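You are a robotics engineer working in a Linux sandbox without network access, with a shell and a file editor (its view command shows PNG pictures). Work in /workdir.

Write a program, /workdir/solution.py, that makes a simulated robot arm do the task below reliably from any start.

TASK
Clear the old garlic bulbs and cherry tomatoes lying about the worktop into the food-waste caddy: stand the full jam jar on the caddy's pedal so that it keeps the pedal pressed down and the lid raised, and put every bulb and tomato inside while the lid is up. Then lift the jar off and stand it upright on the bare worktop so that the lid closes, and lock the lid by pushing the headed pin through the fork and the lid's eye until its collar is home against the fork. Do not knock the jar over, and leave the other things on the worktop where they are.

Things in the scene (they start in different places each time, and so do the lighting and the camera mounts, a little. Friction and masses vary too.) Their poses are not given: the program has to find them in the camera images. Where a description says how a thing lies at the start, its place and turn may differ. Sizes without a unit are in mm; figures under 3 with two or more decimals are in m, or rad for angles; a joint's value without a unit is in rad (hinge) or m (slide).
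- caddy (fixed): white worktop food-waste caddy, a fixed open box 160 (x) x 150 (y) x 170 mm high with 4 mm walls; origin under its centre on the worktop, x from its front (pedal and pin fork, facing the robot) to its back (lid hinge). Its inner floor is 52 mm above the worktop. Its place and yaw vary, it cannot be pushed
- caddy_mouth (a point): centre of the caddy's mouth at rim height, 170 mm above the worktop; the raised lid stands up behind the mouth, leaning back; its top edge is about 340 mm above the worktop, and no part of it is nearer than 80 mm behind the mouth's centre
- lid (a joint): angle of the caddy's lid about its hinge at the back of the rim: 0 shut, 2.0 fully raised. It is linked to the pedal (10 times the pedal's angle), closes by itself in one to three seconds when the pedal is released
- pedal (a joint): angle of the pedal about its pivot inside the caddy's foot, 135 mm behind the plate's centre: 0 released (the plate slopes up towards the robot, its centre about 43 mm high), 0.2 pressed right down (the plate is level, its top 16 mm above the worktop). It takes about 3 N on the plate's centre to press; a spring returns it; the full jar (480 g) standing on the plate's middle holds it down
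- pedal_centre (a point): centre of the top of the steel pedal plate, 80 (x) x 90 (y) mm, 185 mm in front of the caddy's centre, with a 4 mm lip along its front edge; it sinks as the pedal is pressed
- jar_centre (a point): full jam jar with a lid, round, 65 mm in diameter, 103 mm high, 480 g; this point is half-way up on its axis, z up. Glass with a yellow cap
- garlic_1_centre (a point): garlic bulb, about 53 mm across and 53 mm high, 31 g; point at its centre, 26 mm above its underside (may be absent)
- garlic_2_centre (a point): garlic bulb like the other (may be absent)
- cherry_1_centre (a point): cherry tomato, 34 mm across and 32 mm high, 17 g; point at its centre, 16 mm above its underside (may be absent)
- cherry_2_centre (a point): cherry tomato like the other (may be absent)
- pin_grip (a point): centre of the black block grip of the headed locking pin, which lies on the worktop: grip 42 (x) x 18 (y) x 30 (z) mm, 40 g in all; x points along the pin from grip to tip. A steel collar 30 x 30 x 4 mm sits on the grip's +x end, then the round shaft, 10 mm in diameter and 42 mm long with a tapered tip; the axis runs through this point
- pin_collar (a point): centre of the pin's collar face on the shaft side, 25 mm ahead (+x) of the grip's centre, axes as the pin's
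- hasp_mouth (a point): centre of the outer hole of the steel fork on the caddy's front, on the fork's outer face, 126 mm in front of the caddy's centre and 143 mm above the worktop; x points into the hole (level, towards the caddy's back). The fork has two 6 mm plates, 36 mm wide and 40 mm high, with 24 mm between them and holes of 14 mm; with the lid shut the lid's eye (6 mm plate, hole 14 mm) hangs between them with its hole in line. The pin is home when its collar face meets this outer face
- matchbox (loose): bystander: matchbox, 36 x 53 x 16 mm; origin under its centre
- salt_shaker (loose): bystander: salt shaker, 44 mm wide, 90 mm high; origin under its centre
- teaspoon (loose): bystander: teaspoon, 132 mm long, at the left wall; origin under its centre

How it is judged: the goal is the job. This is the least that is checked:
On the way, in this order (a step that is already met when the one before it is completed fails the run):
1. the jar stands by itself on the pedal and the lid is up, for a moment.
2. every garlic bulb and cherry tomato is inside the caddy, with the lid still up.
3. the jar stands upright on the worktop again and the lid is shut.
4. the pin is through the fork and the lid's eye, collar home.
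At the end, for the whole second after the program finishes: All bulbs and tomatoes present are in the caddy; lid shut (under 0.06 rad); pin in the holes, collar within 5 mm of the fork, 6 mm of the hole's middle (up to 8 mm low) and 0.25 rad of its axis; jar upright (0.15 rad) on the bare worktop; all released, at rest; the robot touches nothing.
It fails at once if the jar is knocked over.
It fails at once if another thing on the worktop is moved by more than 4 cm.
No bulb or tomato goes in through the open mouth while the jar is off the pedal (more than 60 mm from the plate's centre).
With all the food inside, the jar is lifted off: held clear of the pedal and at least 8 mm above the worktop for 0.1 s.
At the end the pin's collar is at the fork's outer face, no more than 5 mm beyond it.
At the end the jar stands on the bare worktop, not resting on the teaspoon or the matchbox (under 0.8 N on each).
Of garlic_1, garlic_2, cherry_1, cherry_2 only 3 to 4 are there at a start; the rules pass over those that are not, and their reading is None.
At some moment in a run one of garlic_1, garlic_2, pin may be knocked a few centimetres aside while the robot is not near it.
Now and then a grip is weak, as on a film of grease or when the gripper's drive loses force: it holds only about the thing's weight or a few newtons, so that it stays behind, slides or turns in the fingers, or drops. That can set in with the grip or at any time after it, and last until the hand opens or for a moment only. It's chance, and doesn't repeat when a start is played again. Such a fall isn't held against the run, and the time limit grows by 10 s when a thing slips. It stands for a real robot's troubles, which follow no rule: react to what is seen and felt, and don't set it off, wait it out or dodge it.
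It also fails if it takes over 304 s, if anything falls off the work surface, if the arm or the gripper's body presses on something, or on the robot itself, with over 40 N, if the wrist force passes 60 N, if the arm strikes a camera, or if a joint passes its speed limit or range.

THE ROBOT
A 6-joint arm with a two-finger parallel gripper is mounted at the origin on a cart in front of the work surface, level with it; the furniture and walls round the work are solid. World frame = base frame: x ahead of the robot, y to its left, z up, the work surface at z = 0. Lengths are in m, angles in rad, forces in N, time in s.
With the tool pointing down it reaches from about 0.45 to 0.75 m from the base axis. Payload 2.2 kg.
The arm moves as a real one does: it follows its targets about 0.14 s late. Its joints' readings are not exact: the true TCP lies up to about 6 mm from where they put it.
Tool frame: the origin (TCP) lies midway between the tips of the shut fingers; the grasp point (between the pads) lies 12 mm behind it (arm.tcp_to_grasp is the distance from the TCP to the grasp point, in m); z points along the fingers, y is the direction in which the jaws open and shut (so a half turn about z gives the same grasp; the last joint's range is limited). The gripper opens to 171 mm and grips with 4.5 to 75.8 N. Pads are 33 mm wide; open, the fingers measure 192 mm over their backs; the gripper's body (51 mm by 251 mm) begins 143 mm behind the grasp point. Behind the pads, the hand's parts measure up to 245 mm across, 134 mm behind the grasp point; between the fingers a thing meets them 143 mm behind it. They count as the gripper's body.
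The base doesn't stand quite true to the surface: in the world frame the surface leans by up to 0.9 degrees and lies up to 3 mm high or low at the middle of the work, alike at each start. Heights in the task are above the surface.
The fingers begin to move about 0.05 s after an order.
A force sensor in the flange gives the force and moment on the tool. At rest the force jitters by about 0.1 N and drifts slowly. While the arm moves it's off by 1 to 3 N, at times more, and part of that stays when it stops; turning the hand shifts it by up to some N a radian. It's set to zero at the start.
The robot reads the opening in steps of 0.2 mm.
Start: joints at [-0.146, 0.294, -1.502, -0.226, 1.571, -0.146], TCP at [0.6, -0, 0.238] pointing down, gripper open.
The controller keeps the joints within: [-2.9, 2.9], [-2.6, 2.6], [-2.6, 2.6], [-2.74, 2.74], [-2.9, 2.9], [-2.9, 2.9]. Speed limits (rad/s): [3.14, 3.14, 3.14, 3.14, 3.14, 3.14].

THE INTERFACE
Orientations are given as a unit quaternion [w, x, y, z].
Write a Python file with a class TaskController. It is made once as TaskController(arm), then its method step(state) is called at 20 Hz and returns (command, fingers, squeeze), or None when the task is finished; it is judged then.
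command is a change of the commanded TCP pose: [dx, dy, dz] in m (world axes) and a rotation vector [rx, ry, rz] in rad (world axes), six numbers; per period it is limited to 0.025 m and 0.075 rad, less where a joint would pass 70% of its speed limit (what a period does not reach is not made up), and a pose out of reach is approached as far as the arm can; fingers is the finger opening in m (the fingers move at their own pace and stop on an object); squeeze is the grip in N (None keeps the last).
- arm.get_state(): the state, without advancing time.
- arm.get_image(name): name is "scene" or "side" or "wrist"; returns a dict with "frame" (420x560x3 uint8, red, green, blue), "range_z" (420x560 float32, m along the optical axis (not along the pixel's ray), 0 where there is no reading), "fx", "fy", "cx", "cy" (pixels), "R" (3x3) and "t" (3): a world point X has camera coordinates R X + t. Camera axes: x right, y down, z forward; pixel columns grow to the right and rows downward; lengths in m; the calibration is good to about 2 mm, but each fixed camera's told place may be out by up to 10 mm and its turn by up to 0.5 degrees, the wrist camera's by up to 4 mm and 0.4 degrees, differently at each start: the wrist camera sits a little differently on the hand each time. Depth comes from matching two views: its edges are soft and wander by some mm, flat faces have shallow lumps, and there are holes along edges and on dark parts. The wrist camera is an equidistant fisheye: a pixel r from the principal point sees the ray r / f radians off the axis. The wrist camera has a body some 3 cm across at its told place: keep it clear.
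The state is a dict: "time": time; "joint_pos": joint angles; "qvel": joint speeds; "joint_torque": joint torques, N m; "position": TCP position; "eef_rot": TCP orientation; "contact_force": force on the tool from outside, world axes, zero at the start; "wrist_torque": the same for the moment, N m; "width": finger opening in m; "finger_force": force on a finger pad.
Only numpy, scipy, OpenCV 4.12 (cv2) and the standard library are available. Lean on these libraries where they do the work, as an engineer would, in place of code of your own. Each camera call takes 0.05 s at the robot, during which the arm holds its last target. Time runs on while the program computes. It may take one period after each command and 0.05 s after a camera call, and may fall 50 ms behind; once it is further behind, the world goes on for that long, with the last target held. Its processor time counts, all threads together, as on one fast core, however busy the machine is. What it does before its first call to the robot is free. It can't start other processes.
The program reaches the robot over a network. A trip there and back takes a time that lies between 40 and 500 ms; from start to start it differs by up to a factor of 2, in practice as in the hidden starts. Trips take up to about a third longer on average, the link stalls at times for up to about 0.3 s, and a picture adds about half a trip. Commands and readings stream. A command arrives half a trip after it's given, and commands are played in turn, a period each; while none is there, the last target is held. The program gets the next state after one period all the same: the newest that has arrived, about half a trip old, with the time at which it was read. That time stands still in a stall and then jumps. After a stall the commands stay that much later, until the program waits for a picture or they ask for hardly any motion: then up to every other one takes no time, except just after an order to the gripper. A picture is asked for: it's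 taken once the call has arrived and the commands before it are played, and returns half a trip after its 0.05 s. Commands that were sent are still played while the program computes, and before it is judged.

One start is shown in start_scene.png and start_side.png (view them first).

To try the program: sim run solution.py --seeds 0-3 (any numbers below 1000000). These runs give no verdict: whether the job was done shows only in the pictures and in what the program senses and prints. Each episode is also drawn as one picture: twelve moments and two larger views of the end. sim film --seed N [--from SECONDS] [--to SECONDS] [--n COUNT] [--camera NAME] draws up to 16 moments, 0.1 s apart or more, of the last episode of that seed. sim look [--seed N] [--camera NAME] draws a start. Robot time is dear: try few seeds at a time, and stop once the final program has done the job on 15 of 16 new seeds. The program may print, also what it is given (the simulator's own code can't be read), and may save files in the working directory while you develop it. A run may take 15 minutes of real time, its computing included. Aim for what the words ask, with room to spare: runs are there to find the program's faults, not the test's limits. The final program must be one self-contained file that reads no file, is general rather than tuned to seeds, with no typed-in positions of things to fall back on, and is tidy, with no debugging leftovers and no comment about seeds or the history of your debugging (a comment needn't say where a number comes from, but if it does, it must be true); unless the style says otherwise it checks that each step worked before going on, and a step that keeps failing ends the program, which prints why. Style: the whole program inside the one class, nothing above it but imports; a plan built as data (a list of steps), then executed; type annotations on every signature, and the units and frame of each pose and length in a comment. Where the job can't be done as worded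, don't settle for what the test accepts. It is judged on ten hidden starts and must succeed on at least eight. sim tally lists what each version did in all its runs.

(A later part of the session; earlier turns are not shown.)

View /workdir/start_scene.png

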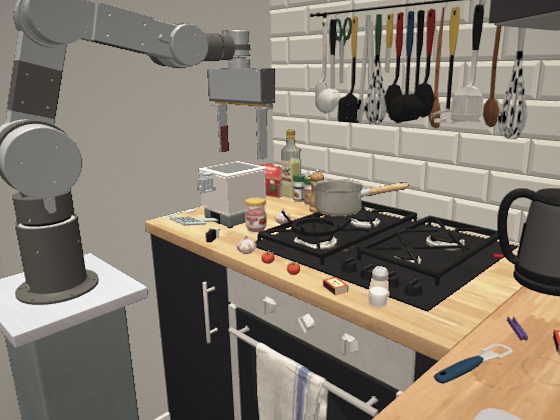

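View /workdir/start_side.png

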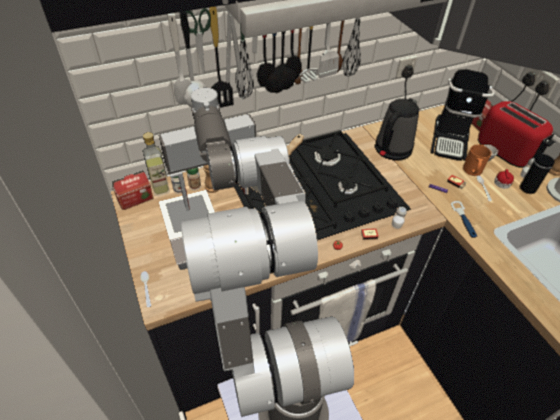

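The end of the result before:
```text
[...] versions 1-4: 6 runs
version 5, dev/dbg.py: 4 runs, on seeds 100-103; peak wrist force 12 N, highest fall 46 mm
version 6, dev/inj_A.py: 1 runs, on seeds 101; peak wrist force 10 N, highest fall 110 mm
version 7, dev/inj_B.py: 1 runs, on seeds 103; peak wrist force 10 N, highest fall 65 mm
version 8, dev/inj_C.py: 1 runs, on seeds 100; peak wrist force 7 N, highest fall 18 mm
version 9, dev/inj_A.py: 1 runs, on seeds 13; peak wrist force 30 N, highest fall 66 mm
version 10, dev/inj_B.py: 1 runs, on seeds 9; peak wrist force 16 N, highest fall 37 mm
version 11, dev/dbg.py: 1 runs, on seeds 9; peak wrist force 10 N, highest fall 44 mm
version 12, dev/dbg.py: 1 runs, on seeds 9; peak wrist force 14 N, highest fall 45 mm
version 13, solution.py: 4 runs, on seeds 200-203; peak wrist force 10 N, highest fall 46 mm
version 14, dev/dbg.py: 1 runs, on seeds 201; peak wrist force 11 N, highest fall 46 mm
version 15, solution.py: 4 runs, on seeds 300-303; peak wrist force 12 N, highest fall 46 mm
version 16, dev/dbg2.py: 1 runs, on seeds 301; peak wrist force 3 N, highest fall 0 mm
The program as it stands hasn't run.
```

```bash
cd /workdir && sed -n 286,790p solution.py
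```

```bash
cd /workdir && sed -n 790,1275p solution.py
```

```bash
cd /workdir/dev && cat > t10.py <<'E'
from replay import *
def cb(c,v,i,st,n,im):
    if c.load is None: print('%.0f'%st['time'],n[-2],[(f.kind[0],(f.centre*1000).round().tolist()) for f in c.food],'seen',len(v.food), (c.jar*1000).round())
c=replay('../data/run_1799226052_2218',cb)
print(c.caddy.pos,c.caddy.yaw)
E
python3 t10.py
```

```text
    def _take_jar(self, rot: Rotation, grip: float) -> Generator:
        """Grips the jar `grip` m above its base with hand rotation `rot` (world) and lifts it."""
        self.opening = self.JAR_OPENING
        self._stamp(self.jar, self.JAR_RADIUS, self.JAR_HEIGHT)
        above = self._jar_tcp(self.jar, rot, self.JAR_HEIGHT + 0.04)
        yield from self._travel(above, rot, stay_clear=True)
        if self._find_jar((yield from self._look())) is None:
            raise RuntimeError("the jar is not under the hand")
        yield from self._descend(self._jar_tcp(self.jar, rot, grip))
        self._erase(self.jar, self.JAR_RADIUS + 0.005)
        yield from self._grip("jar", self.jar, self.JAR_RADIUS, (0.055, 0.072))
        yield from self._move(self.pos + 0.009 * self.UP, self.rot, 0.03)
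        if self.lid == "up":
            yield from self._lift_off_pedal()

    def _lift_off_pedal(self) -> Generator:
        """Raises the jar clear of the rising pedal and waits while the lid sweeps past."""
        yield from self._check_jar_grip()
        rise = self.PEDAL_LIP + 0.009 - self._height(self._load_base())
        yield from self._move(self.pos + rise * self.UP, self.rot, 0.04, self._grip_failing)
        self.lid, start = "loose", self.state["time"]
        while self.lid != "shut" and self.state["time"] < start + 5.0:
            yield from self._check_jar_grip()

    def _check_jar_grip(self) -> Generator:
        """Measures the jar in the hand; raises if it has slid, tilted or is held weakly."""
        view = yield from self._look()
        expected = self._load_base()
        if not self._measure_held_jar(view):
            raise RuntimeError("the jar's cap is not between the fingers")
        if self._grip_failing():
            raise RuntimeError("the grip on the jar is weak")
        tilt = self._load_tilt()
        if tilt > 0.08 or np.linalg.norm(self._load_base() - expected) > 0.005:
            raise RuntimeError("the jar slid in the fingers")

    def _measure_held_jar(self, view: SimpleNamespace) -> bool:
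        """Updates the load from a picture; returns False if the cap is not seen."""
        cap = self._fit_cap(view)
        if cap is not None:
            self._shape_load(cap[0] - self.JAR_HEIGHT * cap[1], self.JAR_RADIUS, cap[1])
        self.jar = self._load_base()
        return cap is not None

    def _carry_jar(self, base: np.ndarray, rot: Rotation) -> Generator:
        """Carries the jar until its base is at `base` (world), looking whenever it feels light."""
        for _ in range(8):
            yield from self._check_jar_grip()
            goal = base - rot.apply(self.load.base)
            if np.linalg.norm(goal - self.pos) < 0.003:
                return
            loaded = self._force()[2]
            yield from self._travel(
                goal, rot, lambda: self._grip_failing() or self._force()[2] > loaded + 2.8)
        raise RuntimeError("the jar keeps feeling too light")

    def _on_pedal(self, point: np.ndarray, within: float) -> bool:
        """Whether `point` (world) is within `within` m of the plate's middle, seen from above."""
        return bool(np.linalg.norm(self._to_caddy(point)[:2] - [self.JAR_STAND_X, 0]) < within)

    def _lid_seen_shut(self, view: SimpleNamespace) -> bool:
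        x, y, z = self._to_caddy(view.xyz).T
        front = z[(abs(x + 0.045) < 0.03) & (abs(y) < 0.06)]
        return len(front) > 100 and bool(abs(np.median(front) - self.LID_TOP) < 0.004)

    def _inspect_mouth(self, view: SimpleNamespace) -> None:
        """Notes what lies in the caddy; raises unless the lid is clear of its mouth."""
        local = self._to_caddy(view.xyz)
        inside = local[(abs(local[:, 0]) < 0.065) & (abs(local[:, 1]) < 0.06)]
        if len(inside) < 300 or np.mean(inside[:, 2] > self.RIM) > 0.05:
            self.contents = None
            raise RuntimeError("the lid is not up")
        self.contents = inside[inside[:, 2] < self.RIM]

    # ---------------------------------------------------------------- food

    def _bin_food(self) -> Generator:
        if self.contents is None:
            yield from self._jar_to_pedal()
            yield from self._check_lid_up()
        while self.food:
            # Nearest the caddy's side first, which clears the way for the rest.
            item = min(self.food, key=lambda f: (f.misses, -f.centre[1]))
            item.misses += 1
            if (yield from self._take_food(item)):
                yield from self._drop_in_caddy()

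    def _check_worktop_clear(self) -> Generator:
        for target in self._sweep(wide=self.binned < self.food_total):
            yield from self._view(target)
            if self.food:
                raise RuntimeError(f"a {self.food[0].kind} is still on the worktop")
        if self.binned < self.food_total:
            self._say(f"WARNING: {self.binned} of {self.food_total} were let go in the caddy; "
                      "the rest fell in, fell off the worktop or lie out of sight")

    def _food_grasp(self, item: SimpleNamespace) -> Optional[SimpleNamespace]:
        """The best way to take a piece of food: tcp and rot (world) and opening.

        Plain grips are tried first, then tilted, off-centre ones for a piece in a corner.
        """
        # Choices of extra height (m), lean, roll (rad) and offset along the tool's x (m).
        plain = ((0.0, 0.004, 0.009), (0.0, -0.3, 0.3), (0.0,), (0.0,))
        cramped = ((0.0, 0.005, 0.01), (0.0, -0.3, 0.3, -0.55, 0.55), (0.0, -0.3, 0.3),
                   (0.0, -0.007, 0.007, -0.013, 0.013))
        spare = (item.centre, item.radius + 0.007)
        for choices, slack in ((plain, 0.022), (plain, 0.013), (cramped, 0.013)):
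            yaw, raised, lean, roll, aside = np.array(list(product(
                np.radians(np.arange(-100, 101, 10)), *choices))).T
            rots = self._hand_rot(yaw, lean, roll)
            offset = np.c_[aside, 0 * aside, 0 * aside + self.arm.tcp_to_grasp]  # tool
            tcp = self._off_surface(item.centre + rots.apply(offset))
            tcp[:, 2] += raised
            opening = 2 * item.radius + slack
            room = self._room(tcp, rots, opening, spare=spare)
            if room.any():
                penalty = (0.003 * abs(yaw) + 0.025 * (abs(lean) + abs(roll)) + 1.5 * raised
                           + 0.8 * abs(aside))
                i = self._best(room, penalty, item.kind)
                return SimpleNamespace(tcp=tcp[i], rot=rots[i], opening=opening)
        return None

    def _take_food(self, item: SimpleNamespace) -> Generator:
        """Picks a piece up; returns False, and forgets it, if it is not where it was seen."""
        for _ in range(3):
            grasp, planned = self._food_grasp(item), item.centre.copy()
            if grasp is not None:
                yield from self._hover(grasp, item.radius + 0.055)
                if self._among(item, (yield from self._look()).food):
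                    if np.linalg.norm(item.centre - planned) < 0.005:
                        break
                    continue
            if not self._among(item, self.food):
                return False
            if not self._among(item, (yield from self._view(planned[:2], 0.18)).food):
                self.food = [f for f in self.food if f is not item]
                self.vacant.append(planned)
                return False
            if grasp is not None and np.linalg.norm(item.centre - planned) < 0.004:
                yield from self._hover(grasp, item.radius + 0.055)
                break
        else:
            raise RuntimeError(f"there is no way to grip the {item.kind}")
        yield from self._descend(self._off_surface(grasp.tcp + item.centre - planned))
        widths = (2 * item.radius - 0.013, 2 * item.radius + 0.012)
        underside = item.centre - min(item.radius, self._height(item.centre)) * self.UP
        yield from self._grip(item.kind, underside, item.radius, widths)
        self._erase(item.centre, item.radius + 0.007)
        yield from self._lift()
        self.food = [f for f in self.food if f is not item]
        return True

    @staticmethod
    def _among(item: SimpleNamespace, items: list) -> bool:
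        return any(other is item for other in items)

    def _drop_in_caddy(self) -> Generator:
        """Lowers the held piece through the mouth, over the emptier part, and lets go."""
        places = []
        for x in (-0.03, -0.003):  # caddy x; further back the camera would near the lid
            below = self.contents[np.linalg.norm(self.contents[:, :2] - [x, 0], axis=1) < 0.045]
            places.append((np.percentile(below[:, 2], 99) if len(below) else 0.0, x))
        pile, x = min(places)
        rot = self._rot_off_wall(self._from_caddy([x, 0.0, 0.0]))
        hang = max(0.0, -rot.apply(self.load.points)[:, 2].min()) + 0.012
        above = self._from_caddy([x, 0.0, self.LID_TOP + hang + 0.005])
        inside = self._from_caddy([x, 0.0, max(0.12, pile + hang)])
        yield from self._travel(above, rot, self._load_lost, stay_clear=True)
        yield from self._settle(0.004)
        if self._load_lost():
            raise RuntimeError(f"the {self.load.kind} dropped on the way")
        yield from self._descend(inside)
        self.binned += 1
        self.load = None
        yield from self._open(self.state["width"] + 0.014)
        yield from self._move(self._from_caddy([-0.03, 0.0, inside[2]]), rot, 0.1)
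        yield from self._move(self.pos + (0.22 - self.pos[2]) * self.UP, rot, self.FREE_SPEED)
        self._inspect_mouth((yield from self._look()))

    def _rot_off_wall(self, tcp: np.ndarray) -> Rotation:
        """Hand square to the caddy and rolled just enough to clear the wall at `tcp` (world)."""
        roll = np.radians(np.arange(0, 36, 3))
        rots = self._hand_rot(self.caddy.yaw + 0 * roll, 0 * roll, roll)
        points = tcp + self._turned(rots, self._hand_points(0.07)[0])
        return rots[self._best(self._wall_gap(points) - 0.018, 10 * roll, "caddy")]

    # ---------------------------------------------------------------- pin

    def _lock_lid(self) -> Generator:
        pos, rot = yield from self._seek_pin()
        if self._in_fork(pos, rot):
            hand = self._rot_off_wall(pos)
            tcp = pos - rot.apply([0.005, 0, 0]) + hand.apply([0, 0, 0.008])
            self.opening = 0.04
            yield from self._travel(tcp + 0.06 * self.UP, hand, stay_clear=True)
            yield from self._descend(tcp)
            yield from self._grip("pin", pos, 0.0, (0.014, 0.044))
            self._shape_pin_load(pos, rot)
            yield from self._push_pin(self._from_caddy(self.HOLE))
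        else:
            if not (yield from self._take_pin(pos, rot)):
                yield from self._put_on_free_spot()
                raise RuntimeError("the pin lay awkwardly and was moved to a free spot first")
            yield from self._insert_pin()
        self.pin = self._load_base()
        yield from self._release()

    def _check_locked(self) -> Generator:
        view = yield from self._view(self._from_caddy(self.HOLE - [0.02, 0, 0])[:2], 0.2)
        pin = self._find_seated_pin(view)
        if pin is None:
            raise RuntimeError("the pin is not in the fork")
        collar = pin[0] + pin[1].apply([self.PIN_COLLAR, 0, 0])
        gap = (self._fit_fork(view) - collar) @ self.caddy.rot.apply([1, 0, 0])
        if gap > 0.0042:
            raise RuntimeError(f"the collar is {1000 * gap:.1f} mm short of the fork")
        self._say(f"the collar's centre is {1000 * gap:.1f} mm from the fork")

    def _seek_pin(self) -> Generator:
        """Returns the pin's pose (world), looking first where it was last seen."""
        last = [] if np.isnan(self.pin[0]) else [self.pin[:2]]
        for target in last + self._sweep(wide=True):
            view = yield from self._view(target, 0.2)
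            pin = self._find_seated_pin(view) or self._find_pin(view)
            if pin is not None:
                return pin
        raise RuntimeError("the pin is not to be seen")

    def _in_fork(self, pos: np.ndarray, rot: Rotation) -> bool:
        """Whether a pin at this pose (world) has its tip through the outer hole."""
        tip = self._to_caddy(pos + rot.apply([self.PIN_TIP, 0, 0])) - self.HOLE
        return bool(tip[0] > 0.005 and np.linalg.norm(tip[1:]) < 0.015)

    def _pin_grasp(self, pos: np.ndarray, rot: Rotation) -> SimpleNamespace:
        """The best way to take the lying pin: tcp and rot (world), opening, and whether the
        hold is `fit` for insertion or only good for moving the pin out of a tight place.

        Where the caddy is in the way the hand comes askew or rolled, and the closing jaws
        square the pin up.
        """
        axis = rot.apply([1.0, 0, 0])
        across = 0.018 if abs(rot.as_matrix()[2, 2]) > 0.7 else 0.030
        little, much = (0.0, -0.14, 0.14), (0.0, -0.3, 0.3, -0.55, 0.55)
        wide = little + (-0.26, 0.26, -0.38, 0.38)
        # Each hold: fit or not, place along the pin's x and opening (m), then choices of turn
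        # from the pin's axis, roll and lean (rad) and of offset along the tool's x (m).
        holds = [
            (True, -0.005, across + 0.022, (0, -0.2, 0.2, -0.4, 0.4), wide, (0, -0.15), (0,)),
            (True, -0.005, across + 0.011, (0,), little, (0, -0.15), (0,)),
            (False, -0.005, across + 0.022, (0, np.pi), wide, much, (0,)),
            (False, -0.012, across + 0.011, (0, np.pi), little, much, (0, -0.008, 0.008)),
            (False, 0.047, 0.022, (0, np.pi), wide, much, (0,)),
            (False, 0.023, 0.099, (-np.pi / 2, np.pi / 2), (0,), much,
             (0, -0.005, 0.005, -0.01, 0.01)),
        ]
        for fit, along, opening, *choices in holds:
            raised, turn, roll, lean, aside = np.array(list(product(
                (0.0, 0.004, 0.008) if along < 0 else (0.0, 0.004), *choices))).T
            rots = self._hand_rot(np.arctan2(axis[1], axis[0]) + turn, lean, roll)
            tcp = self._off_surface(pos + along * axis + rots.apply(
                np.c_[aside, 0 * aside, 0 * aside + 0.008])) + np.outer(raised, self.UP)
            room = self._room(tcp, rots, opening, spare=self._pin_patch(pos, rot))
            if room.any():
                i = self._best(room, 0.015 * abs(turn) + 0.025 * abs(roll) + 0.08 * abs(lean)
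                               + 0.5 * raised + 0.8 * abs(aside), "pin")
                return SimpleNamespace(tcp=tcp[i], rot=rots[i], opening=opening, fit=fit)
        raise RuntimeError("there is no way to grip the pin")

    def _pin_patch(self, pos: np.ndarray, rot: Rotation) -> tuple:
        """Centres (world) and radius of discs that cover the lying pin on the map."""
        along = (-0.012, 0.0, 0.012, 0.025, 0.04, 0.057)
        return pos + np.outer(along, rot.apply([1.0, 0, 0])), 0.02

    def _take_pin(self, pos: np.ndarray, rot: Rotation) -> Generator:
        """Picks up the pin lying at this pose (world); returns whether the hold is fit."""
        for _ in range(3):
            grasp = self._pin_grasp(pos, rot)
            yield from self._hover(grasp, 0.07)
            pin = self._find_pin((yield from self._look()), pos)
            if pin is None:
                pin = self._find_pin((yield from self._view(pos[:2], 0.16)), pos)
                if pin is None:
                    raise RuntimeError("the pin is not where it was seen")
                yield from self._hover(grasp, 0.07)
            moved = pin[0] - pos
            turned = np.linalg.norm(pin[1].apply([1, 0, 0]) - rot.apply([1, 0, 0]))
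            pos, rot = pin
            if np.linalg.norm(moved) < 0.004 and turned < 0.1:
                break
        else:
            raise RuntimeError("the pin does not lie still")
        yield from self._descend(self._off_surface(grasp.tcp + moved))
        yield from self._grip("pin", pos, 0.0, (0.33 * grasp.opening, grasp.opening - 0.002))
        self._shape_pin_load(pos, rot)
        centres, radius = self._pin_patch(pos, rot)
        for centre in centres:
            self._erase(centre, radius)
        yield from self._lift()
        return grasp.fit

    def _measure_held_pin(self, view: SimpleNamespace) -> None:
        """Updates the load from a picture; raises unless the pin sits fit for insertion."""
        near = view.xyz[np.linalg.norm(view.tool, axis=1) < 0.085]
        # The jaws have squared the pin up, so it can only have slid or pitched between them.
        roll = 0.0 if self.state["width"] < 0.024 else np.pi / 2
        pos = self.pos + self.rot.apply(self.load.base * [1, 0, 1])
        pos, rot, support = self._fit_pin(near, pos, [
            self.rot * Rotation.from_euler("YX", [pitch, roll])
            for pitch in np.arange(-1.0, 0.7, 0.2)])
        if support < 0.5:
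            self.load.points = np.vstack([self.load.points, [0, 0, 0.06]])
            raise RuntimeError("the pin is not where it should be in the hand")
        self._shape_pin_load(pos, rot)
        collar = self.load.base + self.load.rot.apply([self.PIN_COLLAR, 0, 0])
        if self.load.rot.apply([1, 0, 0])[0] < np.cos(0.25) or collar[0] < 0.024:
            raise RuntimeError("the pin sits badly in the hand")

    def _pin_pose(self, hole: np.ndarray, standoff: float) -> tuple:
        """TCP pose (world) with the pin in line with `hole`, its tip `standoff` short of it."""
        axis = self.caddy.rot.apply([1.0, 0, 0])
        rot = self._rot_off_wall(hole - 0.09 * axis * (axis[1] < 0))
        rot = Rotation.align_vectors([axis], [(rot * self.load.rot).apply([1, 0, 0])])[0] * rot
        tip = self.load.base + self.load.rot.apply([self.PIN_TIP, 0, 0])
        return hole - standoff * axis - rot.apply(tip), rot

    def _insert_pin(self) -> Generator:
        """Lines the pin up on the fork, both measured in the same picture, and pushes it home."""
        hole = self._from_caddy(self.HOLE)
        self._measure_held_pin((yield from self._look()))
        yield from self._travel(*self._pin_pose(hole, 0.022), self._load_lost)
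        # Sideways and upward offsets (m, caddy axes) for tries after the tip has caught.
        for offset in ((0, 0, 0), (0, 0, 0.002), (0, 0, -0.002), (0, 0.002, 0), (0, -0.002, 0)):
            for _ in range(3):
                view = yield from self._look()
                if self._load_lost():
                    raise RuntimeError("the pin dropped on the way")
                self._measure_held_pin(view)
                hole = self._fit_fork(view)
                tcp, rot = self._pin_pose(hole + self.caddy.rot.apply(offset), 0.014)
                settled = np.linalg.norm(tcp - self.pos) < 0.0015
                yield from self._move(tcp, rot, 0.05)
                if settled:
                    break
            try:
                yield from self._push_pin(hole)
                return
            except RuntimeError as problem:
                self._say(str(problem))
                yield from self._move(tcp, rot, 0.025)
        raise RuntimeError("the pin does not go through the fork")

    def _push_pin(self, hole: np.ndarray) -> Generator:
        """Pushes, giving way to side forces, until the collar is home at `hole` (world)."""
        axis = self.caddy.rot.apply([1.0, 0, 0])
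        collar = self.load.base + self.load.rot.apply([self.PIN_COLLAR, 0, 0])
        self.squeeze = self.HANDLING["pin"].light
        yield from self._settle()
        rest = self._force()
        while True:
            gap = (hole - self.pos - self.rot.apply(collar)) @ axis
            force = self.forces[-1] - rest
            if self._load_lost():
                raise RuntimeError("the pin slipped out of the fingers")
            if -force @ axis > (3.0 if gap < 0.002 else 6.0) or gap < -0.003:
                break
            side = force - (force @ axis) * axis
            size = np.linalg.norm(side)
            give = side / size * 0.0012 if size > 2.0 else np.zeros(3)  # m/s
            speed = 0.004 if gap < 0.004 or size > 4.0 else 0.009
            yield from self._creep(speed * axis + give)
        yield from self._wait(0.2)
        if gap > 0.003:
            raise RuntimeError(f"the pin caught {1000 * gap:.0f} mm short of home")

    # ---------------------------------------------------------------- gripping

    def _hover(self, grasp: SimpleNamespace, height: float) -> Generator:
        """Brings the hand, turned and opened for `grasp`, to `height` m or more above it."""
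        self.opening = grasp.opening
        yield from self._travel(grasp.tcp + height * self.UP, grasp.rot, stay_clear=True)

    def _grip(self, kind: str, base: np.ndarray, radius: float, widths: tuple) -> Generator:
        """Closes on a thing at `base` (world), expecting a jaw width within `widths` (m).

        The load keeps, in the tool frame, that point, the thing's axis and its outline.
        """
        self.opening, self.squeeze = 0.0, self.HANDLING[kind].firm
        start = self.state["time"]
        while self.state["time"] < start + 1.5 and self.state["finger_force"] < 0.6 * self.squeeze:
            yield from self._wait(self.PERIOD)
        yield from self._wait(0.2)
        width = self.state["width"]
        if not widths[0] < width < widths[1]:
            raise RuntimeError(f"the jaws closed to {1000 * width:.0f} mm on the {kind}")
        if self.state["finger_force"] < 0.4 * self.squeeze:
            raise RuntimeError(f"the grip on the {kind} is weak")
        self.load = SimpleNamespace(kind=kind, width=width, least=widths[0])
        self._shape_load(base, radius, self.UP)

    def _shape_load(self, base: np.ndarray, radius: float, axis: np.ndarray) -> None:
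        """Describes the load as a disc of `radius` at `base`, normal to `axis` (world)."""
        angle = np.linspace(0, 2 * np.pi, 24, endpoint=False)
        ring = np.c_[np.cos(angle), np.sin(angle), 0 * angle] * radius
        disc = Rotation.align_vectors([axis], [self.UP])[0].apply(
            np.vstack([ring, 0.66 * ring, 0.33 * ring]))
        self.load.base = self.rot.inv().apply(base - self.pos)
        self.load.axis = self.rot.inv().apply(axis)
        self.load.points = self.load.base + self.rot.inv().apply(disc)

    def _shape_pin_load(self, pos: np.ndarray, rot: Rotation) -> None:
        """Describes the load as the pin at this pose (world)."""
        self.pin = pos
        shaft = ((0.046, 0, 0), (0.021, 0.005, 0.005))
        outline = np.vstack([self._box_points(*box) for box in self.PIN_BOXES + (shaft,)])
        self.load.base = self.rot.inv().apply(pos - self.pos)
        self.load.rot = self.rot.inv() * rot
        self.load.points = self.load.base + self.load.rot.apply(outline)

    def _load_base(self) -> np.ndarray:
        """The load's reference point (world)."""
        return self.pos + self.rot.apply(self.load.base)

    def _load_tilt(self) -> float:
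        """The angle (rad) between the load's axis and the vertical."""
        return float(np.arccos(min(1.0, self.rot.apply(self.load.axis)[2])))

    def _load_lost(self) -> bool:
        return self.state["width"] < self.load.least

    def _grip_failing(self) -> bool:
        return self._load_lost() or self.state["finger_force"] < 0.3 * self.squeeze

    def _lift(self) -> Generator:
        """Lifts the load off its place and checks that it came along in a sound grip."""
        yield from self._move(self.pos + 0.025 * self.UP, self.rot, 0.08, self._grip_failing)
        yield from self._settle(0.003)
        slid = self.load.kind != "pin" and self.state["width"] < self.load.width - 0.005
        if slid or self._grip_failing():
            raise RuntimeError(f"the grip on the {self.load.kind} is weak")

    def _set_down(self, support: float) -> Generator:
        """Lowers the load in a light grip until it is felt to rest at height `support` (m)."""
        heavy = self.load.kind == "jar"
        self.squeeze = self.HANDLING[self.load.kind].light
        yield from self._settle()
        rest = self._force()[2]
        while True:
            gap = self._height(self.pos + self.rot.apply(self.load.points)).min() - support
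            # Before its stop the pedal pushes back with its spring and damper.
            limit = (6.5 if gap < 0.004 else 12.0) if heavy else 2.5
            if self.forces[-1][2] - rest > limit or gap < -0.004 or self._load_lost():
                break
            yield from self._creep(-self.UP * (0.005 if gap < 0.005 else 0.018))
        yield from self._wait(0.3)

    def _put_aside(self) -> Generator:
        """Sets a badly held load down on the nearest place where it will stand."""
        kind = self.load.kind
        if self._load_lost():
            self.load = None
            return
        if kind == "jar":
            yield from self._put_jar_aside()
        elif kind == "pin" and self._in_fork(self._load_base(), self.rot * self.load.rot):
            return
        elif self._height(self.pos) < 0.05:
            yield from self._set_down(0.003)
        else:
            yield from self._put_on_free_spot()

    def _put_on_free_spot(self) -> Generator:
        """Lays the held food or pin on the open worktop, the pin turned to point ahead."""
        rot = self.rot
        if self.load.kind == "pin":
            axis = (rot * self.load.rot).apply([1, 0, 0])
            rot = Rotation.from_euler("z", np.clip(-np.arctan2(axis[1], axis[0]), -1.6, 1.6)) * rot
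        middle = (self.load.points.min(0) + self.load.points.max(0)) / 2
        radius = self.FOOD_RADIUS.get(self.load.kind, 0.045)
        spot, rot = self._free_spot(self.pos, rot, middle, radius, self.load.width + 0.016)
        tcp = spot - rot.apply(middle)
        tcp[2] = spot[2] + max(0.022, 0.015 - rot.apply(self.load.points)[:, 2].min())
        yield from self._travel(tcp, rot, self._load_lost)
        if not self._load_lost():
            yield from self._set_down(0.0)
        if self.load.kind == "pin":
            self.pin = self._load_base()
        yield from self._release()

    def _put_jar_aside(self) -> Generator:
        """Stands the jar where it is if it can, else regrips and takes it to a free spot."""
        for _ in range(3):
            self._measure_held_jar((yield from self._look()))
            tilt = self._load_tilt()
            under = self._cell_heights(self.pos + self.rot.apply(self.load.points)).max()
            if tilt < 0.2 and self._on_pedal(self.jar, 0.022):
                yield from self._set_down(self.PEDAL_DOWN)
                self.lid = "up"
                return
            if tilt < 0.2 and under < 0.004:
                yield from self._set_down(0.0)
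                return
            if self._height(self.jar) < under + 0.003:
                yield from self._open(self.state["width"] + 0.004)
                yield from self._grip("jar", self.jar, self.JAR_RADIUS, (0.055, 0.075))
                self._measure_held_jar((yield from self._look()))
```

```text
                self._measure_held_jar((yield from self._look()))
            axis = self.rot.apply(self.load.axis)
            upright = Rotation.align_vectors([self.UP], [axis])[0] * self.rot
            spot, rot = self._free_spot(self.jar, upright, self.load.base, self.JAR_RADIUS,
                                        self.JAR_OPENING)
            yield from self._travel(spot + 0.009 * self.UP - rot.apply(self.load.base), rot,
                                    self._load_lost)
        raise RuntimeError("found nowhere to stand the jar")

    def _open(self, width: float) -> Generator:
        """Opens the jaws to `width` m."""
        self.opening = width
        start = self.state["time"]
        while self.state["time"] < start + 2.0 and self.state["width"] < width - 0.001:
            yield from self._wait(self.PERIOD)
        yield from self._wait(0.1)

    def _release(self) -> Generator:
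        """Opens the jaws a little and draws the hand up, clear of what it held."""
        jar = self.state["width"] > 0.055 and np.linalg.norm(self.jar[:2] - self.pos[:2]) < 0.05
        self.load = None
        yield from self._open(self.JAR_OPENING if jar else self.state["width"] + 0.016)
        if not jar:
            yield from self._move(self.pos - self.rot.apply([0, 0, 0.025]), self.rot, 0.1)
        top = self.jar[2] + self.JAR_HEIGHT + 0.025 if jar else self.pos[2] + 0.035
        top = np.clip(top, self.pos[2], self.TCP_CEILING - 0.01)
        yield from self._move(self.pos + (top - self.pos[2]) * self.UP, self.rot, 0.1)
        if jar:
            self._stamp(self.jar, self.JAR_RADIUS, self.JAR_HEIGHT)

    # ---------------------------------------------------------------- motion

    @staticmethod
    def _reported_rot(state: dict) -> Rotation:
        """The TCP's rotation (world) as the robot reports it."""
        return Rotation.from_quat(state["eef_rot"], scalar_first=True)

    def _hand_rot(self, yaw: Any, lean: Any, roll: Any = 0.0) -> Rotation:
        """Hand rotation (world): turned by `yaw`; `lean` tips its body back, `roll` right."""
        angles = np.stack(np.broadcast_arrays(yaw, roll, np.negative(lean)), -1)
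        return Rotation.from_euler("ZXY", angles) * self.DOWN

    def _force(self) -> np.ndarray:
        """The smoothed force on the tool (N, world)."""
        return np.mean(self.forces, axis=0)

    def _command(self, pos: np.ndarray, rot: Rotation) -> Generator:
        """Commands this TCP pose (world) for one period."""
        change = np.r_[pos - self.pos, (rot * self.rot.inv()).as_rotvec()]
        self.pos, self.rot = pos, rot
        yield change, float(self.opening), float(self.squeeze)

    def _wait(self, seconds: float) -> Generator:
        for _ in range(round(seconds / self.PERIOD)):
            yield from self._command(self.pos, self.rot)

    def _creep(self, velocity: np.ndarray) -> Generator:
        """One period at `velocity` (m/s, world), then holds while the link is stalled."""
        before = self.state["time"]
        yield from self._command(self.pos + velocity * self.PERIOD, self.rot)
        while self.state["time"] == before:
            yield from self._wait(self.PERIOD)

    def _settle(self, tolerance: float = 0.001) -> Generator:
        """Waits for arm and fingers to arrive; adopts the arm's pose if it cannot get there."""
        start = self.state["time"]
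        while self.state["time"] < start + 1.8:
            near = np.linalg.norm(self.state["position"] - self.pos) < tolerance
            still = np.abs(self.state["qvel"]).max() < 25 * tolerance
            jaws = self.opening == 0.0 or abs(self.state["width"] - self.opening) < 0.001
            if near and still and jaws:
                return
            yield from self._creep(np.zeros(3))
        if np.linalg.norm(self.state["position"] - self.pos) > 0.003:
            self.pos, self.rot = np.array(self.state["position"]), self._reported_rot(self.state)

    def _follow(self, points: np.ndarray, share: np.ndarray, rot: Rotation, speed: float,
                alarm: Optional[Callable] = None) -> Generator:
        """Runs along `points` (world), having made `share` of the turn to `rot` at each.

        Returns False if `alarm` stopped it; backs off and raises if the hand hits something.
        """
        first, turn = self.rot, (rot * self.rot.inv()).as_rotvec()
        steps = np.hypot(np.linalg.norm(np.diff(points, axis=0), axis=1),
                         (0.05 + 1.1 * speed) * np.diff(share) * np.linalg.norm(turn))
        along = np.r_[0, np.cumsum(steps + 1e-9)]
        accel = max(0.2, 2.8 * speed)  # m/s2
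        done, pace, rest, trail = 0.0, 0.0, self._force(), deque([self.pos], maxlen=8)
        while done < along[-1]:
            if alarm is not None and alarm():
                return False
            if np.linalg.norm(self.forces[-1] - rest) > 18.0:
                yield from self._command(trail[max(0, len(trail) - 3)], self.rot)
                for pos in reversed(list(trail)[:-3]):
                    yield from self._command(pos, self.rot)
                raise RuntimeError("the hand ran into something")
            pace = min(speed, pace + accel * self.PERIOD, np.sqrt(1.6 * accel * (along[-1] - done)))
            done = min(along[-1], done + max(pace, 0.004) * self.PERIOD)
            pos = np.array([np.interp(done, along, column) for column in points.T])
            trail.append(pos)
            yield from self._command(
                pos, Rotation.from_rotvec(np.interp(done, along, share) * turn) * first)
        return True

    def _move(self, pos: np.ndarray, rot: Rotation, speed: float,
              alarm: Optional[Callable] = None) -> Generator:
        """Straight move to a TCP pose (world)."""
        return (yield from self._follow(np.array([self.pos, pos]), np.array([0.0, 1.0]), rot,
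                                        speed, alarm))

    def _descend(self, pos: np.ndarray) -> Generator:
        """Lines up over `pos` (world) and goes down to it, slowly at the end."""
        yield from self._move(np.r_[pos[:2], self.pos[2]], self.rot, 0.1)
        if self.pos[2] > pos[2] + 0.012:
            yield from self._move(pos + 0.012 * self.UP, self.rot, 0.11)
        yield from self._move(pos, self.rot, 0.03)
        yield from self._settle(0.002)

    def _travel(self, pos: np.ndarray, rot: Rotation, alarm: Optional[Callable] = None,
                stay_clear: bool = False) -> Generator:
        """Goes to a TCP pose (world) over the obstacles, or with `stay_clear` to a safe
        height above it. A load is carried low, so that it has not far to fall."""
        points, share = self._route(pos, rot)
        speed = self.FREE_SPEED if self.load is None else self.HANDLING[self.load.kind].speed
        if points[0, 2] > self.pos[2] + 0.001:
            if not (yield from self._move(points[0], self.rot, speed, alarm)):
                return
        points[0] = self.pos
        if (yield from self._follow(points, share, rot, speed, alarm)) and not stay_clear:
            yield from self._move(pos, rot, min(speed, 0.1), alarm)

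    def _view(self, target: np.ndarray, height: float = VIEW_HEIGHT) -> Generator:
        """Looks down at `target` (world x, y) from as near as reach and wall allow."""
        # The later choices stand off, for when the raised or falling lid is in the way.
        xy = target - np.array([[0.06, 0.0], [0.12, 0.0], [0.12, 0.08], [0.12, 0.18]])
        xy[:, 1] = np.clip(xy[:, 1], -0.4, self.wall @ [target[0], 1] - 0.152)
        nearest, furthest = np.sqrt(np.array([[0.44], [0.68]]) ** 2 - xy[:, 1] ** 2)
        xy[:, 0] = np.clip(xy[:, 0], nearest, furthest)
        room = self._room(np.c_[xy, [self.TCP_CEILING - 0.03] * len(xy)],
                          self._hand_rot(np.zeros(len(xy)), 0.0), self.VIEW_OPENING)
        xy = xy[np.argmax(room >= self.CLEARANCES[-1])]
        self.opening = self.VIEW_OPENING
        yield from self._travel(np.r_[xy, height], self.DOWN, stay_clear=True)
        return (yield from self._look())

    # ---------------------------------------------------------------- clearance and routes

    @staticmethod
    def _box_points(centre: tuple, half: tuple, spacing: float = 0.008) -> np.ndarray:
        """Points on the surface of an axis-aligned box (m, in the frame of `centre`)."""
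        axes = [np.linspace(-1, 1, max(2, int(np.ceil(2 * h / spacing)) + 1)) for h in half]
        unit = np.stack(np.meshgrid(*axes), -1).reshape(-1, 3)
        return np.array(centre) + unit[np.abs(unit).max(1) == 1] * half

    def _hand_points(self, opening: float) -> tuple:
        """The hand's outline (tool frame) and the gap (m) each point needs beneath it."""
        fingers = []
        for side in (-1, 1):
            finger = self._box_points((0, side * (opening / 2 + 0.0053), -0.073),
                                      (0.016, 0.0053, 0.073), 0.011)
            fingers.append(finger[(finger[:, 2] > -0.001) | (abs(finger[:, 0]) > 0.015)])
        body = self._box_points((0, 0, -0.191), (0.0255, 0.1255, 0.045), 0.015)
        body = body[(body[:, 2] > -0.147) | (body[:, 2] < -0.235) | (abs(body[:, 1]) > 0.125)]
        camera = self._box_points(tuple(self.camera.pos), (0.02, 0.02, 0.02), 0.014)
        rest = np.vstack([body, camera])
        fingers = np.vstack(fingers)
        return np.vstack([fingers, rest]), np.r_[[0.003] * len(fingers), [0.01] * len(rest)]

    @staticmethod
    def _turned(rots: Rotation, points: np.ndarray) -> np.ndarray:
        """Every point under every rotation, as (rotations, points, 3)."""
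        return points @ rots.as_matrix().transpose(0, 2, 1)

    def _wall_gap(self, points: np.ndarray) -> np.ndarray:
        """The least distance (m) from each set of points (world) to the wall."""
        return (self.wall[0] * points[..., 0] + self.wall[1] - points[..., 1]).min(-1)

    def _reachable(self, tcp: np.ndarray, rots: Rotation, margin: float) -> np.ndarray:
        """Whether each TCP pose (world) suits the elbow and the last joint and clears the hood."""
        axes = rots.as_matrix()
        wrist = tcp - self.TOOL_LENGTH * axes[:, :, 2]
        radius = np.maximum(np.hypot(wrist[:, 0], wrist[:, 1]), self.ARM_OFFSET)
        base = np.arctan2(wrist[:, 1], wrist[:, 0]) - np.arcsin(self.ARM_OFFSET / radius)
        link = np.cross(axes[:, :, 2], np.c_[-np.sin(base), np.cos(base), 0 * base])
        joint = wrist - self.WRIST_LINK * link / np.linalg.norm(link, axis=1, keepdims=True)
        span = np.hypot(joint[:, 0] * np.cos(base) + joint[:, 1] * np.sin(base),
                        joint[:, 2] - self.SHOULDER)
        last = base - np.arctan2(axes[:, 1, 0], axes[:, 0, 0])
        return ((span > self.ELBOW_SPAN[0] + margin) & (span < self.ELBOW_SPAN[1] - margin)
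                & (abs(last) < 2.5) & (tcp[:, 2] < self.TCP_CEILING))

    def _obstacles(self, swing: bool = False, spare: Optional[tuple] = None) -> np.ndarray:
        """The height map with the caddy drawn in; `swing` presses the pedal and adds all that
        the lid sweeps.

        `spare` leaves out the thing to be gripped, given as centres (world) and a radius.
        """
        heights = self.heights.copy()
        for centre in np.atleast_2d(spare[0]) if spare else ():
            heights[self._within(centre, spare[1])] = 0
        if self.caddy is None:
            return heights
        x, y = self.caddy.grid[..., 0], abs(self.caddy.grid[..., 1])
        parts = [((abs(x) < 0.083) & (y < 0.078), self.LID_TOP),
                 ((x > -0.127) & (x < 0) & (y < 0.0185), self.LID_TOP)]
        pedal = (x > -0.224) & (x < -0.08) & (y < np.where(x < -0.144, 0.046, 0.016))
        if self.lid == "up" or swing:
            parts.append((pedal, self.PEDAL_DOWN))
        else:
            parts.append((pedal, np.where(x < -0.214, self.PEDAL_LIP, 0.043 - 0.2 * (x + 0.183))))
        if self.lid != "shut" or swing:
            parts += [((x > 0.075) & (x < 0.175) & (y < 0.078),
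                       np.minimum(0.19 + 2.2 * (x - 0.075), 0.345)),
                      ((x > 0.112) & (x < 0.175) & (y < 0.0185), 0.375)]
        if self.lid == "loose" or swing:
            for radius, half_width in ((0.166, 0.078), (0.198, 0.0165)):
                arc = 0.175 + np.sqrt(np.maximum(radius ** 2 - (x - 0.082) ** 2, 0))
                parts.append(((x > 0.082 - radius) & (x < 0.1) & (y < half_width), arc))
        for where, height in parts:
            heights = np.maximum(heights, np.where(where, height, 0).astype(np.float32))
        return heights

    def _disc(self, radius: float) -> np.ndarray:
        """A round kernel of `radius` m for the map."""
        size = 2 * round(radius / self.CELL) + 1
        return cv2.getStructuringElement(cv2.MORPH_ELLIPSE, (size, size))

    def _room(self, tcp: np.ndarray, rots: Rotation, opening: float, swing: bool = False,
              spare: Optional[tuple] = None) -> np.ndarray:
        """Sideways gap round the hand at each TCP pose (world), 0 where it does not fit."""
        outline, gaps = self._hand_points(opening)
        points = tcp[:, None] + self._turned(rots, outline)
        heights = self._obstacles(swing, spare)
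        cells, above = self._cells(points), self._height(points) - gaps
        room = np.zeros(len(tcp))
        for gap in self.CLEARANCES:
            room[(above > cv2.dilate(heights, self._disc(gap))[cells]).all(1)] = gap
        room = np.minimum(room, self._wall_gap(points) - 0.006)
        return np.where(self._reachable(tcp, rots, 0.008) & (room >= 0.004), room, 0.0)

    @staticmethod
    def _best(room: np.ndarray, penalty: np.ndarray, what: str) -> int:
        """The index of the pose with the most room (m) after its penalty (m)."""
        if not (room > 0).any():
            raise RuntimeError(f"there is no room for the hand at the {what}")
        return int(np.argmax(np.where(room > 0, room - penalty, -np.inf)))

    def _free_spot(self, near: np.ndarray, rot: Rotation, base: np.ndarray, radius: float,
                   opening: float) -> tuple:
        """A bare spot (world) close to `near` for a load whose base is at `base` (tool
        frame), and `rot` turned about the vertical so that the hand fits there."""
        # Loose things get a wider berth, so that the fingers still fit round them.
        x, y = self.caddy.grid[..., 0], abs(self.caddy.grid[..., 1])
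        loose = (self.heights > 0.012) & ((x < -0.235) | (x > 0.1) | (y > 0.056))
        berth = cv2.dilate(cv2.medianBlur(loose.astype(np.uint8), 3), self._disc(0.016)) > 0
        free = (self.bare & ~berth & (self._obstacles() < 0.004)).astype(np.uint8)
        _, labels, stats, _ = cv2.connectedComponentsWithStats(1 - free)
        free[stats[labels, cv2.CC_STAT_AREA] < 8] = 1  # specks of noise
        clear = cv2.distanceTransform(free, cv2.DIST_L2, 5)[::3, ::3] * self.CELL - radius
        xy, clear = self.grid[::3, ::3][clear > 0.012], clear[clear > 0.012]
        cost = np.linalg.norm(xy - near[:2], axis=1) - 4 * np.minimum(clear, 0.025)
        turn = np.radians(np.arange(-100, 101, 20))
        rots = Rotation.from_euler("z", turn[:, None]) * rot
        for i in np.argsort(cost)[:400:8]:
            spot = np.r_[xy[i], self._surface(xy[i])]
            tcp = spot - rots.apply(base)
            tcp[:, 2] = np.maximum(tcp[:, 2], spot[2] + 0.012)
            room = self._room(tcp, rots, opening)
            if room.max() >= 0.012:
                return spot, rots[self._best(room, 0.003 * abs(turn), "free spot")]
        raise RuntimeError("there is no free spot on the worktop")

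    def _route(self, goal: np.ndarray, rot: Rotation) -> tuple:
        """The cheapest of some two-leg routes to a TCP pose, each as low as is safe.

        Returns its points (world) and the share of the turn made at each.
        """
        outline, gaps = self._hand_points(self.state["width"])
        if self.load is None:
            wider = self._hand_points(self.opening)[0]
            outline, gaps = np.vstack([outline, wider]), np.r_[gaps, gaps] + 0.015
        else:
            ground = self.HANDLING[self.load.kind].ground
            outline = np.vstack([outline, self.load.points])
            gaps = np.r_[gaps + 0.005, [ground - 0.001] * len(self.load.points)]
        slow = self.load is not None and self.load.kind == "jar"
        heights = cv2.dilate(self._obstacles(), self._disc(0.008 if slow else 0.014))
        start, turn = self.pos[:2], (rot * self.rot.inv()).as_rotvec()
        length = np.linalg.norm(goal[:2] - start)
        vias = [(start + goal[:2]) / 2]
        if length > 0.04:
            vias += [vias[0] + shift for shift in product((-0.08, -0.04, 0.04), (-0.06, 0, 0.06))]
            vias += [np.array([start[0], goal[1]]), np.array([goal[0], start[1]])]
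            vias = [v for v in vias if v[0] >= min(start[0], goal[0]) - 0.01]
        u = np.linspace(0, 1, 2 * int((length + 0.13 * np.linalg.norm(turn)) / 0.012) + 5)
        best = (np.inf, None, None)
        for share in (u, np.clip(2 * u, 0, 1), np.clip(2 * u - 1, 0, 1)):
            rots = Rotation.from_rotvec(np.outer(share, turn)) * self.rot
            hand = self._turned(rots, outline).astype(np.float32)
            for via in vias:
                xy = np.stack([np.interp(u, (0, 0.5, 1), c) for c in zip(start, via, goal)], 1)
                points = np.c_[xy, 0 * u][:, None].astype(np.float32) + hand
                z = (heights[self._cells(points)] + gaps - self._height(points)).max(1)
                z[0], z[-1] = max(z[0], self.pos[2]), max(z[-1], goal[2])
                run = np.r_[0, np.cumsum(np.linalg.norm(np.diff(xy, axis=0), axis=1))]
                z = (z - 1.5 * abs(run[:, None] - run)).max(1)
                z = np.minimum(np.maximum.accumulate(z), np.maximum.accumulate(z[::-1])[::-1])
                path = np.c_[xy, z]
                wall = self._wall_gap(points)
                if wall.min() < min(0.009, wall[0]) or not self._reachable(path, rots, 0)[1:].all():
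                    continue
                moves = np.linalg.norm(np.diff(np.vstack([self.pos, path, goal]), axis=0), axis=1)
                above = np.r_[z, goal[2]] - min(self.pos[2], goal[2])
                drop = 0.0 if self.load is None else moves @ above
                cost = moves.sum() + (40 if slow else 10) * drop + (share is not u) * 0.03
                if cost < best[0]:
                    best = (cost, path, share)
                if self.load is None and share is u and z.max() < max(z[0], z[-1]) + 0.03:
                    return best[1:]
        if best[1] is None:
            raise RuntimeError("there is no clear route")
        return best[1:]

    # ---------------------------------------------------------------- frames and the map

    def _surface(self, points: np.ndarray) -> Any:
        """World z of the worktop under `points` (world)."""
        return self.plane[0] * points[..., 0] + self.plane[1] * points[..., 1] + self.plane[2]

    def _height(self, points: np.ndarray) -> Any:
        """Height (m) of `points` (world) above the worktop."""
        return points[..., 2] - self._surface(points)

    def _off_surface(self, tcp: np.ndarray) -> np.ndarray:
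        """TCP positions (world), raised where the fingertips would come too near the worktop."""
        return tcp + np.multiply.outer(np.maximum(0.007 - self._height(tcp), 0), self.UP)

    def _to_caddy(self, points: np.ndarray) -> np.ndarray:
        """World points in the caddy frame."""
        local = (points - self.caddy.pos) @ self.caddy.rot.as_matrix()
        local[..., 2] = self._height(points)
        return local

    def _from_caddy(self, local: Any) -> np.ndarray:
        """Caddy-frame points in the world."""
        points = self.caddy.pos + self.caddy.rot.apply(local)
        points[..., 2] += self._surface(points)
        return points

    def _cells(self, points: np.ndarray) -> tuple:
        """Map indices of `points` (world)."""
        return tuple(np.clip(((points[..., k] - self.MAP_LOW[k]) / self.CELL).astype(np.int32),
                             0, self.heights.shape[k] - 1) for k in (0, 1))

    def _cell_heights(self, points: np.ndarray) -> np.ndarray:
        """Height (m) of whatever stands under each of `points` (world)."""
        return self._obstacles()[self._cells(points)]

    def _within(self, centre: np.ndarray, radius: float) -> np.ndarray:
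        """The map cells within `radius` m of `centre` (world)."""
        return np.linalg.norm(self.grid - centre[:2], axis=-1) < radius

    def _erase(self, centre: np.ndarray, radius: float) -> None:
        """Takes a disc of `radius` m about `centre` (world) off the map."""
        disc = self._within(centre, radius)
        self.heights[disc] = 0
        self.bare[disc] = self._height(centre) < 0.03

    def _stamp(self, base: np.ndarray, radius: float, height: float) -> None:
        """Puts a cylinder (sizes in m) that stands at `base` (world) on the map."""
        self.heights[self._within(base, radius + 0.002)] = self._height(base) + height

    def _raster(self, points: np.ndarray, values: np.ndarray) -> np.ndarray:
        """The largest value of `points` (world) per cell, pinholes filled; -1 where none."""
        raster = np.full(self.heights.shape, -1, np.float32)
        np.maximum.at(raster, self._cells(points), values.astype(np.float32))
        closed = cv2.morphologyEx(raster, cv2.MORPH_CLOSE, np.ones((3, 3), np.uint8))
        return np.where(raster > -1, raster, closed)

    def _blobs(self, points: np.ndarray, least_width: float) -> list:
        """Splits points (world) into patches at least `least_width` wide, seen from above."""
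        mask = (self._raster(points, np.ones(len(points))) > 0).astype(np.uint8)
        mask = cv2.morphologyEx(mask, cv2.MORPH_CLOSE, self._disc(0.004))
        mask = cv2.morphologyEx(mask, cv2.MORPH_OPEN, self._disc(least_width / 2))
        count, labels, stats, _ = cv2.connectedComponentsWithStats(mask)
        label = labels[self._cells(points)]
        return [(points[label == i], stats[i, cv2.CC_STAT_AREA] * self.CELL ** 2)
                for i in range(1, count) if (label == i).sum() > 20]

    # ---------------------------------------------------------------- seeing

    def _calibrate(self, image: dict) -> None:
        """Sets up the fisheye's rays and corrects its told place by the open fingers."""
        rows, columns = np.indices(image["range_z"].shape)
        rays = np.stack([(columns - image["cx"]) / image["fx"],
                         (rows - image["cy"]) / image["fy"]], -1)
        angle = np.maximum(np.linalg.norm(rays, axis=-1, keepdims=True), 1e-9)
        rays = np.dstack([rays * np.tan(angle) / angle, np.ones(rows.shape)])
        to_tool = self._reported_rot(self.state).as_matrix().T
        told = to_tool @ (-image["R"].T @ image["t"] - self.state["position"])
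        tool_rays = rays @ image["R"] @ to_tool.T
        valid = self._sound_depth(image["range_z"])
        x, y, z = (told + tool_rays * image["range_z"][..., None])[valid].T
        red, green = image["frame"][valid][:, :2].astype(float).T
        errors = []
        for side in (-1, 1):
            across = y - side * self.state["width"] / 2
            finger = (abs(x) < 0.03) & (abs(across) < 0.018) & (z > -0.11) & (z < -0.02)
            pad = finger & (red > 1.4 * green + 3)
            face = finger & (abs(x) < 0.008) & (z > -0.07)
            if pad.sum() > 100 and face.sum() > 100:
                errors.append([np.percentile(x[finger], [1, 99]).mean(), np.median(across[face]),
                               np.percentile(z[pad], 3) - self.PAD_TOP])
        shift = -np.clip(np.mean(errors, axis=0), -0.006, 0.006) if errors else np.zeros(3)
        self.camera = SimpleNamespace(rays=rays, tool_rays=tool_rays, shift=shift, pos=told + shift)

    @staticmethod
    def _sound_depth(depth: np.ndarray) -> np.ndarray:
        """Pixels with a reading that does not lie in the blur behind a nearer edge."""
        nearest = cv2.erode(np.where(depth > 0, depth, np.float32(9)), np.ones((5, 5), np.uint8))
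        return (depth > 0) & (depth - nearest < 0.025 * depth)

    def _look(self) -> Generator:
        """Takes a wrist picture at rest and, if the hand is empty, updates what is known.

        The view holds the points above the worktop: xyz (world), tool (tool frame), height,
        and colour as OpenCV hue, saturation 0..1 and brightness relative to the worktop's.
        """
        yield from self._settle()
        image = self.arm.get_image("wrist")
        if self.camera is None:
            self._calibrate(image)
        depth = image["range_z"]
        tool = self.camera.pos + self.camera.tool_rays * depth[..., None]
        x, y, z = abs(tool[..., 0]), abs(tool[..., 1]) - self.state["width"] / 2, tool[..., 2]
        fingers = (x < 0.02) & (y > -0.002) & (y < 0.014) & (z < 0.002)
        body = (x < 0.035) & (abs(tool[..., 1]) < 0.132) & (z < -0.135)
        hand = cv2.dilate(((fingers | body) & (depth > 0)).astype(np.uint8), np.ones((9, 9)))
        keep = self._sound_depth(depth) & (hand == 0)
        xyz = (self.camera.rays[keep] * depth[keep, None] - image["t"]) @ image["R"]
        xyz += self.rot.apply(self.camera.shift)
        hsv = cv2.cvtColor(image["frame"], cv2.COLOR_RGB2HSV)[keep] / np.array([1, 255, 255])
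        inside = ((xyz[:, :2] > self.MAP_LOW) & (xyz[:, :2] < self.MAP_HIGH)).all(1)
        inside &= xyz[:, 2] > -0.025
        xyz, tool, (hue, sat, val) = xyz[inside], tool[keep][inside], hsv[inside].T
        wood = (hue > 6) & (hue < 30) & (sat > 0.22) & (val > 0.15)
        self._fit_plane(xyz[wood][::7])
        height = self._height(xyz)
        wood &= abs(height) < 0.004
        bright = np.median(val[wood]) if wood.sum() > 200 else 0.7
        up = height > 0.008
        view = SimpleNamespace(xyz=xyz[up], tool=tool[up], height=height[up], hue=hue[up],
                               sat=sat[up], val=val[up] / bright, food=[])
        if self.load is None:
            self._update_map(xyz, height, wood)
            if self.caddy is not None:
                self._find_jar(view)
                view.food = self._track_food(view)
        if self.lid == "loose" and self._lid_seen_shut(view):
            self.lid = "shut"
        yield from self._wait(self.PERIOD)
        return view

    def _fit_plane(self, points: np.ndarray) -> None:
        """Refits the worktop's plane to wood-coloured points (world), if enough are seen."""
        for band in (0.015, 0.005, 0.0025, 0.002):
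            flat = points[abs(self._height(points)) < band]
            if len(flat) < 600:
                return
            self.plane = np.linalg.lstsq(np.c_[flat[:, :2], np.ones(len(flat))], flat[:, 2])[0]

    def _update_map(self, xyz: np.ndarray, height: np.ndarray, wood: np.ndarray) -> None:
        """Overwrites the cells seen, leaving out the wall and the caddy, which are modelled."""
        keep = (height > -0.005) & (self._wall_gap(xyz[:, None]) > 0.012)
        if self.caddy is not None:
            x, y, z = self._to_caddy(xyz).T
            keep &= ~((x > -0.135) & (x < 0.19) & (abs(y) < 0.088) & (z > 0.115))
            keep &= ~((abs(x) < 0.087) & (abs(y) < 0.082))
        tops = self._raster(xyz[keep], height[keep])
        seen = tops > -1
        self.heights[seen] = np.where(tops < 0.004, 0, tops)[seen]
        wooden = self._raster(xyz[keep], wood[keep]) > 0
        self.bare[seen] = (cv2.medianBlur(wooden.astype(np.uint8), 3) > 0)[seen]

    def _locate_wall(self, view: SimpleNamespace) -> None:
        """Fits a line to the leftmost upright surface."""
```

```text
0 _survey [] seen 0 [nan nan nan]
3 _view [('g', [448.0, -269.0, 16.0]), ('g', [701.0, -62.0, 18.0]), ('t', [442.0, -120.0, 11.0]), ('t', [448.0, -341.0, 9.0])] seen 4 [563. -48.  -1.]
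4 _view [('g', [449.0, -269.0, 15.0]), ('g', [701.0, -62.0, 18.0]), ('t', [442.0, -120.0, 10.0]), ('t', [447.0, -342.0, 8.0])] seen 4 [562. -48.  -1.]
7 _view [('g', [449.0, -267.0, 15.0]), ('g', [701.0, -61.0, 20.0]), ('t', [442.0, -119.0, 11.0]), ('t', [447.0, -341.0, 9.0])] seen 4 [562. -49.  -0.]
9 _view [('g', [449.0, -268.0, 15.0]), ('g', [701.0, -61.0, 19.0]), ('t', [442.0, -119.0, 10.0]), ('t', [447.0, -340.0, 8.0])] seen 4 [561. -48.  -1.]
10 _view [('g', [448.0, -268.0, 16.0]), ('g', [701.0, -62.0, 18.0]), ('t', [442.0, -119.0, 10.0]), ('t', [448.0, -340.0, 8.0])] seen 4 [562. -47.  -1.]
12 _view [('g', [448.0, -268.0, 15.0]), ('g', [701.0, -62.0, 19.0]), ('t', [442.0, -119.0, 10.0]), ('t', [448.0, -341.0, 8.0])] seen 3 [562. -48.  -1.]
14 _take_jar [('g', [449.0, -268.0, 15.0]), ('g', [700.0, -62.0, 18.0]), ('t', [443.0, -120.0, 10.0]), ('t', [448.0, -341.0, 9.0])] seen 4 [562. -48.  -1.]
28 _view [('g', [448.0, -268.0, 15.0]), ('g', [700.0, -61.0, 19.0]), ('t', [443.0, -120.0, 10.0]), ('t', [447.0, -341.0, 9.0])] seen 3 [552. -35.  -1.]
30 _take_jar [('g', [448.0, -268.0, 16.0]), ('g', [701.0, -62.0, 18.0]), ('t', [443.0, -118.0, 11.0]), ('t', [447.0, -341.0, 9.0])] seen 4 [553. -35.  -1.]
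45 _view [('g', [449.0, -269.0, 16.0]), ('g', [701.0, -62.0, 18.0]), ('t', [442.0, -119.0, 11.0]), ('t', [447.0, -341.0, 9.0])] seen 4 [466.  95.  15.]
48 _take_food [('g', [448.0, -268.0, 16.0]), ('g', [701.0, -62.0, 18.0]), ('t', [442.0, -119.0, 11.0]), ('t', [447.0, -341.0, 10.0])] seen 4 [466.  95.  15.]
58 _drop_in_caddy [('g', [450.0, -269.0, 15.0]), ('t', [442.0, -120.0, 10.0]), ('t', [447.0, -341.0, 9.0])] seen 3 [467.  94.  15.]
61 _take_food [('g', [448.0, -268.0, 15.0]), ('t', [443.0, -119.0, 11.0]), ('t', [447.0, -341.0, 8.0])] seen 3 [465.  89.  16.]
71 _drop_in_caddy [('g', [449.0, -269.0, 15.0]), ('t', [447.0, -342.0, 9.0])] seen 2 [464.  94.  15.]
73 _take_food [('g', [449.0, -268.0, 16.0]), ('t', [447.0, -341.0, 9.0]), ('t', [441.0, -503.0, 1.0])] seen 3 [464.  94.  15.]
83 _drop_in_caddy [('t', [448.0, -341.0, 8.0]), ('t', [441.0, -503.0, 1.0])] seen 1 [464.  93.  15.]
87 _take_food [('t', [447.0, -341.0, 9.0]), ('t', [441.0, -503.0, 1.0])] seen 1 [464.  93.  15.]
97 _drop_in_caddy [('t', [441.0, -503.0, 1.0])] seen 0 [464.  93.  15.]
99 _view [('t', [441.0, -503.0, 1.0])] seen 0 [464.  93.  15.]
101 _view [('t', [441.0, -503.0, 1.0])] seen 0 [464.  94.  16.]
102 _view [('t', [441.0, -503.0, 1.0])] seen 0 [464.  94.  16.]
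104 _view [('t', [441.0, -503.0, 1.0])] seen 0 [465.  94.  15.]
105 _view [('t', [441.0, -503.0, 1.0])] seen 0 [465.  95.  15.]
106 _take_jar [('t', [441.0, -503.0, 1.0])] seen 0 [465.  95.  15.]
123 _view [('t', [441.0, -503.0, 1.0])] seen 0 [468. 203.   0.]
126 _view [('t', [441.0, -503.0, 1.0])] seen 0 [468. 203.   0.]
128 _view [('t', [441.0, -503.0, 1.0])] seen 0 [467. 203.   0.]
129 _view [('t', [441.0, -503.0, 1.0])] seen 0 [467. 203.   0.]
130 _view [('t', [441.0, -503.0, 1.0])] seen 0 [467. 203.   0.]
131 _view [('t', [441.0, -503.0, 1.0])] seen 0 [467. 203.   0.]
132 _view [('t', [441.0, -503.0, 1.0])] seen 0 [467. 203.   0.]
133 _view [('t', [441.0, -503.0, 1.0])] seen 0 [467. 203.   0.]
[0.6425 0.1117 0.    ] 0.09327942826114725
```

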